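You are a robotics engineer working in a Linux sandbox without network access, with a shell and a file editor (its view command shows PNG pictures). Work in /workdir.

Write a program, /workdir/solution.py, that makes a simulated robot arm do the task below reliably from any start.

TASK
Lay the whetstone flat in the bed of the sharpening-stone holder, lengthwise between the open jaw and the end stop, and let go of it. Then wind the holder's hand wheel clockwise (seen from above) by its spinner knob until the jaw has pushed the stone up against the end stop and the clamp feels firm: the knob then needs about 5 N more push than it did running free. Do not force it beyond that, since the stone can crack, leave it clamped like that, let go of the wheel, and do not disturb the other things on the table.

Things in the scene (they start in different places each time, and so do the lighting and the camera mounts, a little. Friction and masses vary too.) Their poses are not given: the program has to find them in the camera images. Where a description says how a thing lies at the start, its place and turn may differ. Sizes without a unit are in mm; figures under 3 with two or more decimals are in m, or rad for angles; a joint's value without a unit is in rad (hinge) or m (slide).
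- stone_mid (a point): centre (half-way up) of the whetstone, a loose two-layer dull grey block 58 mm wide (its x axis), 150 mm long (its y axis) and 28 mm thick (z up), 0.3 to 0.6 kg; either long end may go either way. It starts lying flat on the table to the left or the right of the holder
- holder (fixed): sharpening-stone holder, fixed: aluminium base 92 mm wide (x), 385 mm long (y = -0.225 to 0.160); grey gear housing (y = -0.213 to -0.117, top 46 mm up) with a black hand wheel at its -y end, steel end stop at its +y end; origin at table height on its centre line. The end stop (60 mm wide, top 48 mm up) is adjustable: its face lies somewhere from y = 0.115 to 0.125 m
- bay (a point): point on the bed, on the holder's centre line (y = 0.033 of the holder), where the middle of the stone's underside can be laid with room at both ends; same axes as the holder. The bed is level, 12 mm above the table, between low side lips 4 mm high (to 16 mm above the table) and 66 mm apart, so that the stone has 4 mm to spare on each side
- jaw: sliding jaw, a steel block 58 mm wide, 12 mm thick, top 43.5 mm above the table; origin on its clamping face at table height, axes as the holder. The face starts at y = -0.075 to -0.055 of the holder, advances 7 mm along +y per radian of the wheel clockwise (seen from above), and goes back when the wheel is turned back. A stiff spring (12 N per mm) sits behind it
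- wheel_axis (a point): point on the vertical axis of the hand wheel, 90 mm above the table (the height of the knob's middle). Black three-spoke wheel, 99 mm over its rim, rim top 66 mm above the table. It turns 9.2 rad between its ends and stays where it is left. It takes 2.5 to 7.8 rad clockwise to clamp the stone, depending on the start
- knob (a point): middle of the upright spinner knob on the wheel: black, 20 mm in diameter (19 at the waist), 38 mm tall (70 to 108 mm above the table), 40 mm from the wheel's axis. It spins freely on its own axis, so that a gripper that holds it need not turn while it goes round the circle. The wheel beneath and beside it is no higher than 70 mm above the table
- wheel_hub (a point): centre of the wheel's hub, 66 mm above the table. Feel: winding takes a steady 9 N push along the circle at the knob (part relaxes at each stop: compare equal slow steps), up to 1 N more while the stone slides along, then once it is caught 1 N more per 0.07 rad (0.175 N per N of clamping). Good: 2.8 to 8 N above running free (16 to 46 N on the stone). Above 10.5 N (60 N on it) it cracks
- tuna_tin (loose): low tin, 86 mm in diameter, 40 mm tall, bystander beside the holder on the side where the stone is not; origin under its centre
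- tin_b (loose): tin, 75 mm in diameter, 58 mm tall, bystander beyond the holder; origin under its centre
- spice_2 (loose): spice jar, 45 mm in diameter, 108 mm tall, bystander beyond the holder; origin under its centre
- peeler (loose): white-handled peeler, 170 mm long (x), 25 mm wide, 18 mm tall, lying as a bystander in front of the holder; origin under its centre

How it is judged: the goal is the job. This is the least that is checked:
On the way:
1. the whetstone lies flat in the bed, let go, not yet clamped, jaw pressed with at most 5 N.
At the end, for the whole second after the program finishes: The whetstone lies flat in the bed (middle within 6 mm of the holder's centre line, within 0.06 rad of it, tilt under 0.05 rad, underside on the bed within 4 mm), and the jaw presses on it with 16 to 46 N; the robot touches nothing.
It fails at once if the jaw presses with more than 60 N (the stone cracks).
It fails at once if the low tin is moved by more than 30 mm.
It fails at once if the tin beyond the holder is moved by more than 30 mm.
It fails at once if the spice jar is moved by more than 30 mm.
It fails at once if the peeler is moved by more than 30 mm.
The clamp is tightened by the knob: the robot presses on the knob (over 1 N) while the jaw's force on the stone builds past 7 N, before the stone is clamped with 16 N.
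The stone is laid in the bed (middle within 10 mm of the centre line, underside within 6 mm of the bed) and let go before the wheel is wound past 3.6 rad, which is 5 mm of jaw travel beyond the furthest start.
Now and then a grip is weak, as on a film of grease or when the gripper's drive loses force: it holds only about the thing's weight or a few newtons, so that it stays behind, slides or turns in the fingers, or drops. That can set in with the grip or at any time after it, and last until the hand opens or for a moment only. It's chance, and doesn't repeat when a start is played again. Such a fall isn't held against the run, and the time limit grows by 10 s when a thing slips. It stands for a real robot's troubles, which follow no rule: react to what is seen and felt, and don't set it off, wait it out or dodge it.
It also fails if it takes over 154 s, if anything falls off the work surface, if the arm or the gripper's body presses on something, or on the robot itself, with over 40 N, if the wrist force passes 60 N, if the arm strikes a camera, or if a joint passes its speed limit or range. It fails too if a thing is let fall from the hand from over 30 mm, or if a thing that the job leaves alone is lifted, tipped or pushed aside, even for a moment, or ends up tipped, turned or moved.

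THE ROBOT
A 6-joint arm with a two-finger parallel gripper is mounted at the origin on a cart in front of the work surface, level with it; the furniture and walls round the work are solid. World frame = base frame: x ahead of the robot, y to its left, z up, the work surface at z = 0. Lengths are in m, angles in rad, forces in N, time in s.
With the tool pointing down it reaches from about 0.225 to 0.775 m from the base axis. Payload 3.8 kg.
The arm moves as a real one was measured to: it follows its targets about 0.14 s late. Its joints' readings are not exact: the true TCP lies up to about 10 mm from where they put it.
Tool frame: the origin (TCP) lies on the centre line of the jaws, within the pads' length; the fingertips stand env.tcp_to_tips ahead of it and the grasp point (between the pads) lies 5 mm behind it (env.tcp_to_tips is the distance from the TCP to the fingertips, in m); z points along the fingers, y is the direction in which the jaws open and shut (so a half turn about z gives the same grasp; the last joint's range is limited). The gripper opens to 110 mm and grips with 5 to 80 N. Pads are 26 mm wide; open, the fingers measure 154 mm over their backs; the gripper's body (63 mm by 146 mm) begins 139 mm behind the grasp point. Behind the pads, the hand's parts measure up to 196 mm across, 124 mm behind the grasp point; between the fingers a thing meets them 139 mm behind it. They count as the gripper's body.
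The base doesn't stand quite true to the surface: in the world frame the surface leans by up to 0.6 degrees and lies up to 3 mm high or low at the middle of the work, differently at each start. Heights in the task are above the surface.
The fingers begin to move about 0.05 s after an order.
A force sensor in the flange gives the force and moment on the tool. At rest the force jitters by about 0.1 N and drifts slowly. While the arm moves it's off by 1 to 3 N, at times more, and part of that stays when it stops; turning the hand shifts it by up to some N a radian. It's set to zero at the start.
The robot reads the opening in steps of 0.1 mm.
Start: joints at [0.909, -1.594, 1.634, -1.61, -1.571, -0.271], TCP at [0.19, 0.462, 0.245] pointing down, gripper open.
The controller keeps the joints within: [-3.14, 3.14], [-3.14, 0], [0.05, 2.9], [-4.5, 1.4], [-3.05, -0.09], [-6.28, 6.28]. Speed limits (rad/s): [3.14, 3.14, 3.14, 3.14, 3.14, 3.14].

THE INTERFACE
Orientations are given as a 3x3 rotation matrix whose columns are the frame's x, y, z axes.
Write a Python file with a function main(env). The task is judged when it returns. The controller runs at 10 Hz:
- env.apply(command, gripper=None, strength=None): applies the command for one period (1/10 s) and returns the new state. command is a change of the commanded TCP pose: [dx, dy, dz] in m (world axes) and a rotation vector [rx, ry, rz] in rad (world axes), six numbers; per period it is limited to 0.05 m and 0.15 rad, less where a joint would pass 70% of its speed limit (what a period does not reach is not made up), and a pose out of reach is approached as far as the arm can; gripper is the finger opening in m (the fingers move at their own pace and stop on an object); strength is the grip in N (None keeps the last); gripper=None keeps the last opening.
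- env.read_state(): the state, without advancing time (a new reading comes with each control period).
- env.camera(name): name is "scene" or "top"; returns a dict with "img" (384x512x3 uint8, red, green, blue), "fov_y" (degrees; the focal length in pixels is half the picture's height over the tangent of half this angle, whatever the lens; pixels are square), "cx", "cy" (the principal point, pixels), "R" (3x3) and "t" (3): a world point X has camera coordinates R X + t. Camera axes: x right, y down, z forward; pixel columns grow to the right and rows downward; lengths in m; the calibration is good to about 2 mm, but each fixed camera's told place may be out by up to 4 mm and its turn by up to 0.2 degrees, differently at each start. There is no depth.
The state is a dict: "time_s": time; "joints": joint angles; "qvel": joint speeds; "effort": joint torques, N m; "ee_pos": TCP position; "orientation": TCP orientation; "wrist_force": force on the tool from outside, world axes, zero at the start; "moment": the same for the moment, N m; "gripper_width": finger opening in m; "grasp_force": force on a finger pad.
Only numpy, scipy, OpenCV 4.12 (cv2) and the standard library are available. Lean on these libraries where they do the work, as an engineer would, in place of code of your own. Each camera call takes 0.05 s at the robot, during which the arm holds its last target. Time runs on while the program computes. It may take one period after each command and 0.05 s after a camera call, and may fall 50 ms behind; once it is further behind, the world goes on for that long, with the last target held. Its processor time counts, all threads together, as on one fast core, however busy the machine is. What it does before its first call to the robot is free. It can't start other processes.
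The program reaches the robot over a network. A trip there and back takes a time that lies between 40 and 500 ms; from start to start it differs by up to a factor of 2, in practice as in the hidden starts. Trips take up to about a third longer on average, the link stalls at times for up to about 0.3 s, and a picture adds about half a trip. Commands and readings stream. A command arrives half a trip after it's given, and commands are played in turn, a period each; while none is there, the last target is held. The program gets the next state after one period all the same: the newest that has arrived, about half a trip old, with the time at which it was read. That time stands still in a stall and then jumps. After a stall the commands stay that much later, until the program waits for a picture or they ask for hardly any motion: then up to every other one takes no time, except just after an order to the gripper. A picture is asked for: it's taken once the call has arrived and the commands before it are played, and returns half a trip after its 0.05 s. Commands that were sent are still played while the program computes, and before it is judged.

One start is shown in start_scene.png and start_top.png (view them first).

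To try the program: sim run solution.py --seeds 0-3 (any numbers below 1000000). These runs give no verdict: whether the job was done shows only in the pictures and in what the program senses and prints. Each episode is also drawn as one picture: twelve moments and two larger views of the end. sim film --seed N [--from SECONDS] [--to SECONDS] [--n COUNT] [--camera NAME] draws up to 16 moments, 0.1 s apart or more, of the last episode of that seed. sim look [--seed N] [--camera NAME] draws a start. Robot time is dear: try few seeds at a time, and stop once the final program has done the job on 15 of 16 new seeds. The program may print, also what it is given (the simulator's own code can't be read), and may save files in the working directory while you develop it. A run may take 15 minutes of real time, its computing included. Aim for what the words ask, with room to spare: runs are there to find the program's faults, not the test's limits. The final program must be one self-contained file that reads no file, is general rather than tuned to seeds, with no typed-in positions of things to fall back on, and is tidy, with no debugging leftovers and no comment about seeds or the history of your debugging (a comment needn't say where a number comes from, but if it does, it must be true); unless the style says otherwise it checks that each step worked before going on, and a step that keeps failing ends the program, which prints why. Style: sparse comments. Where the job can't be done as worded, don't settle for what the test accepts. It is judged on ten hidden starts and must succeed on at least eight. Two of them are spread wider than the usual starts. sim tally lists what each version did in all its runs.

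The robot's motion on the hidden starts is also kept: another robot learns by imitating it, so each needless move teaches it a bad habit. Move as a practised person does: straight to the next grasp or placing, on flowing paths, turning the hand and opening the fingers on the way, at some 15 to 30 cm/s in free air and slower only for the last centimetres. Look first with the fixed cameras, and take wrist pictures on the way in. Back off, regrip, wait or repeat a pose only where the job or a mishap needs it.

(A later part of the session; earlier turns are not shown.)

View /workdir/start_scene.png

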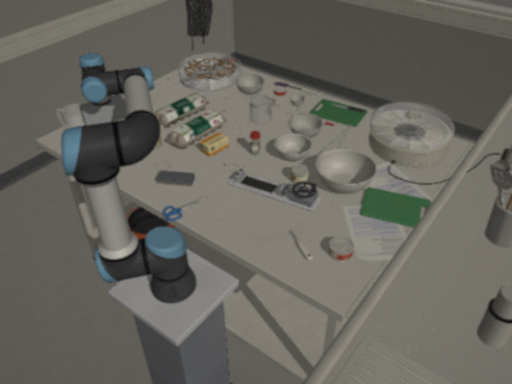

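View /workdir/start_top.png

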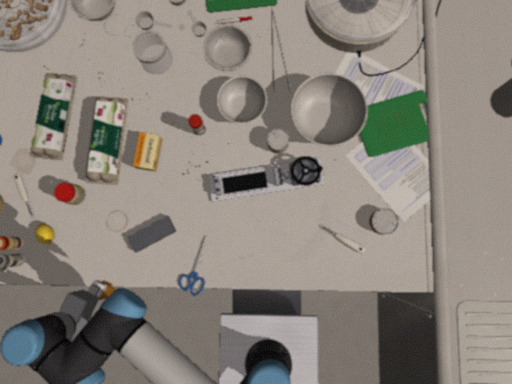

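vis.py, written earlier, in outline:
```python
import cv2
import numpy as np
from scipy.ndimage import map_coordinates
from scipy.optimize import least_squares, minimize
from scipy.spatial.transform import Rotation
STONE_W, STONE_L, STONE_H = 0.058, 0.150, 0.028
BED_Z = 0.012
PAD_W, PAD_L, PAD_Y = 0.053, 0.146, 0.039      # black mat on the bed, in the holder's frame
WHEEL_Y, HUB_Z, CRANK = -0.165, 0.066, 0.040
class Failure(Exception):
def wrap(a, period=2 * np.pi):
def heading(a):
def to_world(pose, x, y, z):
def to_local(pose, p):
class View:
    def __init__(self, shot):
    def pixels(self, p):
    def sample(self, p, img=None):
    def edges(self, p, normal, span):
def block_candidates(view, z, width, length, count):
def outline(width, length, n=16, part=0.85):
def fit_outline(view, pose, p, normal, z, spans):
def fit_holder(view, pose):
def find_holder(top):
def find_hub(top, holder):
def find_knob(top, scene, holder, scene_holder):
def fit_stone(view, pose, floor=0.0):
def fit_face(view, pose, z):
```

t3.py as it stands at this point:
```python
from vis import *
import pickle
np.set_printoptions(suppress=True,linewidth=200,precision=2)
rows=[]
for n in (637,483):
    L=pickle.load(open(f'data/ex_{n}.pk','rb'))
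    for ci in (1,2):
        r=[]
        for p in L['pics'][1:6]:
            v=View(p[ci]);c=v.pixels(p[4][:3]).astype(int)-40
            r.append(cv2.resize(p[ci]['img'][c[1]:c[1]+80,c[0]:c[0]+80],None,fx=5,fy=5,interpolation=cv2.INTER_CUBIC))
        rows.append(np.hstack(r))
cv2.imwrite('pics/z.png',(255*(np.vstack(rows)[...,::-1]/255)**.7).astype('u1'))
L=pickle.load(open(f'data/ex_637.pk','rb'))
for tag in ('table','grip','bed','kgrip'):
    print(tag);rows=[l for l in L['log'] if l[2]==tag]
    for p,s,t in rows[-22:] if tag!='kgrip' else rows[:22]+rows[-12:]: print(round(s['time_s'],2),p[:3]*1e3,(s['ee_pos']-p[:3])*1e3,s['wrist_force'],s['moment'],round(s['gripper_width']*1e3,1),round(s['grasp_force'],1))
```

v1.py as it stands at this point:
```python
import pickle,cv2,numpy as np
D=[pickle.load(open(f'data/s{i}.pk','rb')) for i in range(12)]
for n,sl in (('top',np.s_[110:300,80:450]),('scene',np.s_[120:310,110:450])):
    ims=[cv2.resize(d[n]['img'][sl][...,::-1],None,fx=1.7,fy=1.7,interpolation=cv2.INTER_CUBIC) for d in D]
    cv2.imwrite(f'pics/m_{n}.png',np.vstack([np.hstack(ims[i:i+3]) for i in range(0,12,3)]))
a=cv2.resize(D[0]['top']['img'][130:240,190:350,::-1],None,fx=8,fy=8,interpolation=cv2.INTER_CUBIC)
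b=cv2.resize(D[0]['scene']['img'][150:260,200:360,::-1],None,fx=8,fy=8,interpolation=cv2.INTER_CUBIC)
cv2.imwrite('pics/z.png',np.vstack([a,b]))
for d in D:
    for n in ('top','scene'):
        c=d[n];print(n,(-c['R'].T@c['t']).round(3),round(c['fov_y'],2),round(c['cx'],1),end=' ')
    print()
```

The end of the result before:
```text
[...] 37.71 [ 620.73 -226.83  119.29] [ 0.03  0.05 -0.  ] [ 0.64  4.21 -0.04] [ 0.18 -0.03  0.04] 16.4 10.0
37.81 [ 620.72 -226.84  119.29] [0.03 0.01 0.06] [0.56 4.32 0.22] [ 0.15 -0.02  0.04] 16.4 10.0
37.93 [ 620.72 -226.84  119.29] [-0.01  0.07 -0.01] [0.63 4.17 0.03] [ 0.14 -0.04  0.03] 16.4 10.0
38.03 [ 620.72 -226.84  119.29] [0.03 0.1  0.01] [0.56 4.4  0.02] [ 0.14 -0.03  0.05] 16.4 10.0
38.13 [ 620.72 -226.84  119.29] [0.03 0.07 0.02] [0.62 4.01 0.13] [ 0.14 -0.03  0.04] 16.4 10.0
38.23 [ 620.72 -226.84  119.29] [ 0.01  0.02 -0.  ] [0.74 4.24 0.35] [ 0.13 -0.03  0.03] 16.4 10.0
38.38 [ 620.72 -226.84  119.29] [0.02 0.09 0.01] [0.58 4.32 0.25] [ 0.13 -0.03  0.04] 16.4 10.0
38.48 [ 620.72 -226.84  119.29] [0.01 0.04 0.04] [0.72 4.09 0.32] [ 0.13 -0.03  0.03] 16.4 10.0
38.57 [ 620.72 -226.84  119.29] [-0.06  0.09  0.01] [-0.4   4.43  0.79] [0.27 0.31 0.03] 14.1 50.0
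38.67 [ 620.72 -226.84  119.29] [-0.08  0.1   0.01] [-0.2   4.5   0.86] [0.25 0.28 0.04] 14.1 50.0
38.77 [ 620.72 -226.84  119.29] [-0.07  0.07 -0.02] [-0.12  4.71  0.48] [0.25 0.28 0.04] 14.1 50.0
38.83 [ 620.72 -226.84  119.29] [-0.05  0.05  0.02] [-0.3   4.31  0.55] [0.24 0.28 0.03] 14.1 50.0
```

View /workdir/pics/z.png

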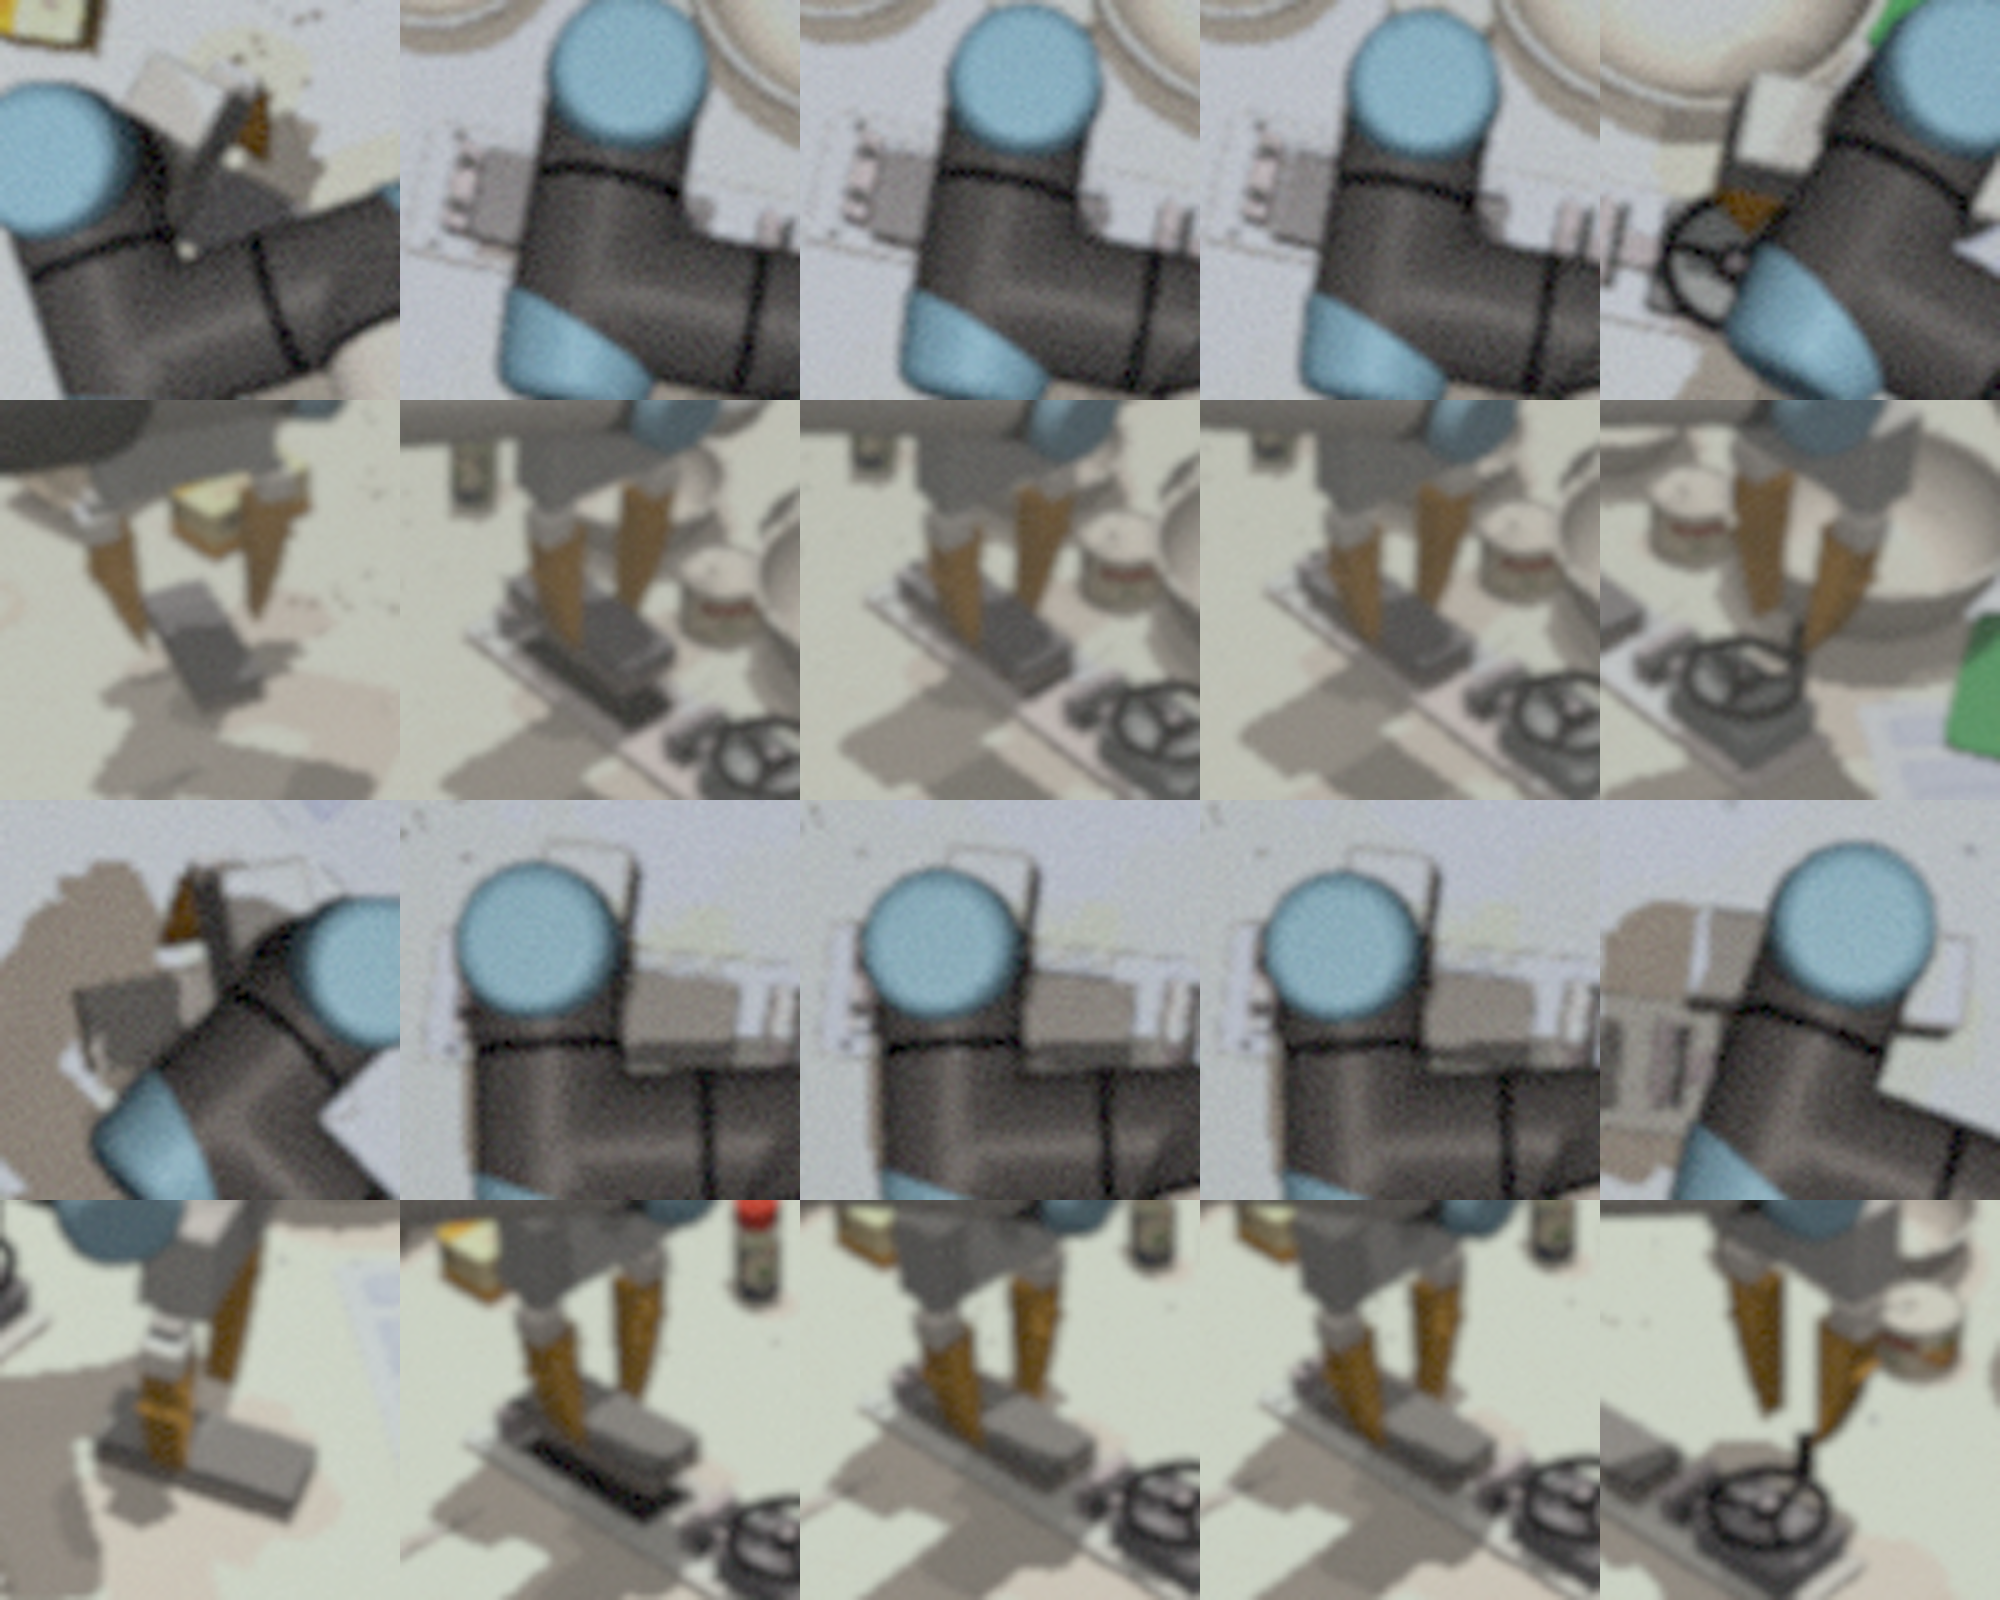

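```bash
cd /workdir; cat > plot.py <<'E'
import cv2,numpy as np
def plot(series,xr,yr,W=1500,H=420,title='',dx=.5,dy=2):
    im=np.full((H,W,3),255,'u1')
    f=lambda x,y:np.c_[(np.asarray(x)-xr[0])/(xr[1]-xr[0])*W,H-(np.asarray(y)-yr[0])/(yr[1]-yr[0])*H].astype('i4')
    for x in np.arange(np.ceil(xr[0]/dx)*dx,xr[1],dx):
        p=f([x,x],yr);cv2.polylines(im,[p],0,(220,)*3);cv2.putText(im,'%g'%round(x,2),(int(p[0,0]),H-3),0,.4,(0,0,0))
    for y in np.arange(np.ceil(yr[0]/dy)*dy,yr[1],dy):
        p=f(xr,[y,y]);cv2.polylines(im,[p],0,(220,)*3);cv2.putText(im,'%g'%y,(0,int(p[0,1])),0,.4,(0,0,0))
    for (x,y),c in zip(series,[(0,0,220),(0,150,0),(220,0,0),(0,0,0),(200,0,200),(0,160,220)]): cv2.polylines(im,[f(x,y)],0,c,1,cv2.LINE_AA)
    cv2.putText(im,title,(40,15),0,.5,(0,0,0));return im
E
cat > t4.py <<'E'
from vis import *
from plot import plot
import pickle
np.set_printoptions(suppress=True,linewidth=200,precision=2)
ims=[]
for n in (637,483):
    L=pickle.load(open(f'data/ex_{n}.pk','rb'))
    R=[l for l in L['log'] if l[2]=='crank'];R+=[l for l in L['log'] if l[2]=='end'][:15]
    P=np.array([l[1]['ee_pos'] for l in R])-L['c'];F=np.array([l[1]['wrist_force'] for l in R])-L['f0']
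    M=np.array([l[1]['moment'] for l in R])-[l for l in L['log'] if l[2]=='kgrip'][0][1]['moment']
    a=np.unwrap(np.arctan2(P[:,1],P[:,0]));th=L['th']+a[0]-a;r=heading(a);t=np.cross([0,0,1],r)
    Fm=np.c_[-M[:,1],M[:,0],0*a]/.25
    ims.append(plot([(th,(F*t).sum(1)),(th,(F*r).sum(1)),(th,F[:,2]),(th,(Fm*t).sum(1)),(th,(np.hypot(P[:,0],P[:,1])-.04)*1e4)],(0,8),(-14,20),H=600))
    print(F[-20:].round(1).T, np.array([l[1]['gripper_width'] for l in R])[::20]*1e3, L['log'][-1][1]['wrist_force']-L['f0'])
    for tag in('carry','table','bed'):
        R=[l for l in L['log'] if l[2]==tag];print(tag)
        for l in R[::3] if tag=='carry' else R[-14:]:print(l[1]['ee_pos']*1e3,l[1]['wrist_force'],l[1]['moment'])
cv2.imwrite('pics/z.png',np.vstack(ims))
E
python3 t4.py
```

View /workdir/pics/z.png

```text
[[10.8 10.9 11.7 11.9 12.4 13.1 13.4 13.4 13.9 14.4 14.8 15.2 15.1 15.5 15.3 15.4 15.2 15.2 15.3 15.4]
 [ 9.8  9.6  9.8 10.   9.7 10.   9.5  9.2  8.9  8.6  8.6  8.6  8.3  8.1  8.1  8.   8.1  8.2  8.2  8.4]
 [-2.5 -2.  -2.1 -2.7 -3.1 -3.4 -3.6 -3.7 -3.8 -3.9 -4.3 -4.7 -4.4 -4.6 -4.4 -4.5 -4.8 -4.4 -4.4 -4.8]] [14.1 14.1 14.1 14.1 14.1 14.1 14.1 14.1 14.1 14.1 14.1 14.1] [ 0.03 -0.32 -0.1 ]
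carry
[508.85 310.03  33.7 ] [ 0.87  1.18 -2.16] [ 0.18 -0.27  0.01]
[508.86 310.06  33.71] [ 0.7   1.27 -2.35] [ 0.17 -0.26  0.02]
[508.81 309.99  33.78] [ 0.58  0.92 -4.36] [ 0.05 -0.19  0.  ]
[508.44 309.82  54.32] [-0.49  0.67 -6.27] [-0.04 -0.03 -0.  ]
[508.88 309.8  106.13] [-1.08  0.66 -5.78] [-0.01  0.07 -0.01]
[513.19 300.23 146.28] [-0.34  1.17 -4.09] [0.13 0.05 0.  ]
[531.8  257.04 168.48] [-0.66  1.05 -3.14] [ 0.13  0.05 -0.01]
[550.27 214.17 169.55] [ 0.46  0.42 -4.74] [-0.   -0.04  0.  ]
[600.92  96.3  169.61] [ 0.4   0.12 -5.14] [-0.05 -0.05 -0.01]
[623.62  43.29 168.42] [ 0.35 -0.09 -3.13] [-0.2  -0.13  0.  ]
[643.09  -2.86 133.01] [ 0.23 -0.8  -5.09] [-0.25 -0.11  0.  ]
[644.6   -6.75  93.33] [ 0.4  -0.19 -4.11] [-0.09 -0.06 -0.01]
[644.6   -6.76  93.33] [ 0.53 -0.32 -3.92] [-0.09 -0.06 -0.  ]
[644.75  -6.75  86.23] [ 1.06 -0.66 -3.33] [-0.08 -0.08 -0.01]
table
[508.94 309.98  24.28] [-0.25  0.28  0.69] [-0.01 -0.04  0.01]
[508.96 309.99  23.35] [0.01 0.27 0.85] [-0.01 -0.03 -0.01]
[508.96 310.02  23.05] [-0.06 -0.    2.69] [-0.09  0.07 -0.02]
[509.08 310.02  22.81] [-1.13 -0.37  5.21] [-0.23  0.35 -0.04]
[509.13 310.06  22.6 ] [-2.83 -0.89  8.38] [-0.42  0.76 -0.03]
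[509.19 310.1   22.37] [-3.94 -1.36 11.97] [-0.6   1.19 -0.05]
[509.27 310.1   22.19] [-4.98 -1.41 15.42] [-0.78  1.66 -0.06]
[509.29 310.16  21.94] [-6.83 -2.3  20.07] [-1.04  2.27 -0.06]
[509.4  310.15  21.8 ] [-8.34 -3.02 23.88] [-1.26  2.81 -0.07]
[509.36 310.18  21.74] [-8.7  -3.19 24.65] [-1.29  2.91 -0.07]
[509.45 310.18  21.57] [-10.48  -3.66  28.81] [-1.53  3.45 -0.08]
[509.49 310.19  21.41] [-12.07  -4.34  33.16] [-1.76  4.03 -0.09]
[509.54 310.18  21.34] [-13.32  -4.89  35.25] [-1.92  4.43 -0.11]
[509.5  310.23  21.33] [-13.28  -4.97  35.06] [-1.94  4.44 -0.09]
bed
[644.57  -6.73  50.23] [ 0.32 -0.28 -4.23] [-0.1  -0.06 -0.  ]
[644.55  -6.73  49.84] [ 0.33 -0.21 -3.83] [-0.09 -0.07 -0.  ]
[644.63  -6.72  49.55] [-0.16  0.08 -2.55] [-0.03  0.1  -0.02]
[644.68  -6.71  49.29] [-0.31  0.44 -0.37] [-0.01  0.3  -0.06]
[644.77  -6.78  49.15] [-1.53  0.59  4.28] [ 0.05  0.89 -0.03]
[644.91  -6.8   49.08] [-3.14  0.69  9.43] [ 0.16  1.57 -0.01]
[645.01  -6.83  49.01] [-3.97  0.74 12.94] [ 0.24  2.   -0.01]
[645.01  -6.79  48.94] [-4.34  0.56 14.  ] [ 0.28  2.22 -0.02]
[645.05  -6.83  48.73] [-5.93  0.81 17.36] [ 0.38  2.71 -0.04]
[645.09  -6.83  48.54] [-7.15  1.05 20.35] [ 0.45  3.21 -0.07]
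[645.29  -6.87  48.48] [-6.74  1.13 22.82] [0.47 3.19 0.02]
[645.33  -6.9   48.42] [-6.85  1.22 24.18] [0.5  3.33 0.02]
[645.37  -6.87  48.4 ] [-7.15  1.05 24.39] [0.5  3.38 0.02]
[645.33  -6.88  48.36] [-7.05  1.25 24.5 ] [0.5  3.4  0.02]
[[10.1 10.7 11.1 11.8 12.3 12.5 13.  13.4 13.8 14.2 14.3 15.3 15.8 15.6 15.7 15.7 15.7 15.7 15.5 15.6]
 [10.9 10.5 10.7 10.5 10.8 10.4 10.5 10.8 10.2 10.3 10.4 10.   9.5  9.4  9.6  9.6  9.5  9.7  9.5  9.7]
 [-5.1 -5.4 -5.9 -6.2 -6.4 -6.6 -6.9 -7.2 -7.8 -7.7 -8.  -8.6 -8.8 -9.1 -9.3 -8.9 -9.1 -9.  -9.1 -9.2]] [14.23 14.23 14.23 14.23 14.23 14.23 14.23 14.23 14.23 14.23 14.23 14.23] [ 1.09  0.32 -0.99]
carry
[ 437.04 -279.83   27.11] [-0.97 -1.39 -1.91] [-0.34 -0.11 -0.  ]
[ 437.03 -279.84   27.09] [-1.04 -1.57 -2.12] [-0.32 -0.11 -0.01]
[ 436.75 -279.52   28.27] [-0.82 -1.23 -6.02] [-0.13  0.   -0.  ]
[ 436.75 -279.54   48.3 ] [-0.38 -1.37 -7.6 ] [-0.1   0.01 -0.  ]
[ 437.5  -278.34  119.58] [-0.56 -1.64 -4.53] [-0.24 -0.01 -0.  ]
[ 439.15 -260.47  157.04] [-0.11 -2.84 -5.86] [-0.41  0.08 -0.01]
[ 445.23 -212.86  168.91] [-0.79 -3.03 -4.34] [-0.28  0.01 -0.02]
[ 455.76 -124.74  169.62] [-1.56 -0.81 -5.73] [-0.1   0.01 -0.01]
[465.55 -41.94 169.63] [-0.05 -0.95 -4.23] [-0.06 -0.03 -0.02]
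[475.04  38.61 169.61] [ 0.09 -1.19 -4.28] [-0.04 -0.04 -0.03]
[483.45 110.57 165.27] [-0.32 -0.06 -3.83] [ 0.21 -0.07 -0.04]
[487.07 142.85 135.04] [-0.61  0.79 -4.8 ] [ 0.14 -0.09 -0.03]
[487.36 147.92  86.81] [ 0.09 -0.58 -4.41] [ 0.   -0.1  -0.02]
[487.36 147.94  86.84] [ 0.23 -0.76 -4.38] [ 0.   -0.1  -0.03]
[487.55 147.96  77.2 ] [-0.92 -0.16 -3.57] [-0.01 -0.09 -0.02]
table
[ 437.08 -279.91   17.34] [-0.66 -1.22  0.44] [-0.14  0.02  0.  ]
[ 437.08 -279.89   16.82] [-1.04 -1.07  0.63] [-0.12  0.01 -0.01]
[ 437.17 -279.93   16.56] [-1.23 -0.7   3.08] [0.05 0.1  0.02]
[ 437.23 -279.99   16.24] [-2.04 -0.28  5.93] [0.24 0.23 0.05]
[ 437.27 -280.07   15.96] [-2.97  0.43  8.24] [0.46 0.38 0.08]
[ 437.34 -280.09   15.81] [-3.48  0.9  10.34] [0.64 0.49 0.1 ]
[ 437.4  -280.17   15.57] [-4.71  1.57 13.35] [0.88 0.67 0.14]
[ 437.47 -280.21   15.33] [-5.41  2.5  16.52] [1.18 0.9  0.19]
[ 437.54 -280.22   15.05] [-6.9   3.58 21.  ] [1.62 1.32 0.2 ]
[ 437.61 -280.31   14.89] [-8.27  4.54 25.6 ] [2.06 1.73 0.23]
[ 437.66 -280.35   14.71] [-9.59  5.64 29.43] [2.44 2.13 0.25]
[ 437.63 -280.33   14.66] [-9.78  6.01 30.1 ] [2.51 2.22 0.26]
[ 437.66 -280.36   14.69] [-9.91  5.81 29.9 ] [2.52 2.25 0.26]
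[ 437.68 -280.37   14.69] [-9.8   5.93 30.02] [2.54 2.24 0.25]
bed
[487.36 147.92  47.09] [-0.27 -0.56 -3.72] [ 0.   -0.   -0.01]
[487.37 147.93  46.78] [-0.59 -0.8  -2.54] [0.02 0.06 0.  ]
[487.43 147.91  46.45] [-0.56 -0.92 -2.29] [0.02 0.11 0.02]
[487.67 147.96  46.08] [-2.58 -1.09  6.23] [-0.01  1.06  0.03]
[487.74 147.94  45.89] [-2.9  -1.18  9.06] [-0.1   1.37  0.06]
[487.84 147.94  45.66] [-3.54 -1.58 12.24] [-0.18  1.69  0.07]
[487.95 147.91  45.44] [-4.38 -1.71 15.58] [-0.22  2.05  0.08]
[488.03 147.92  45.27] [-5.12 -1.7  18.47] [-0.25  2.33  0.07]
[488.13 147.91  45.07] [-5.48 -1.57 22.02] [-0.26  2.66  0.07]
[488.31 147.9   44.81] [-6.29 -2.04 26.61] [-0.3   3.11  0.07]
[488.41 147.91  44.71] [-6.62 -1.84 28.38] [-0.28  3.27  0.07]
[488.42 147.91  44.68] [-6.95 -1.67 29.03] [-0.28  3.33  0.07]
[488.46 147.95  44.7 ] [-6.81 -1.79 28.71] [-0.28  3.36  0.07]
[488.47 147.93  44.7 ] [-6.8  -1.76 28.82] [-0.27  3.37  0.06]
```

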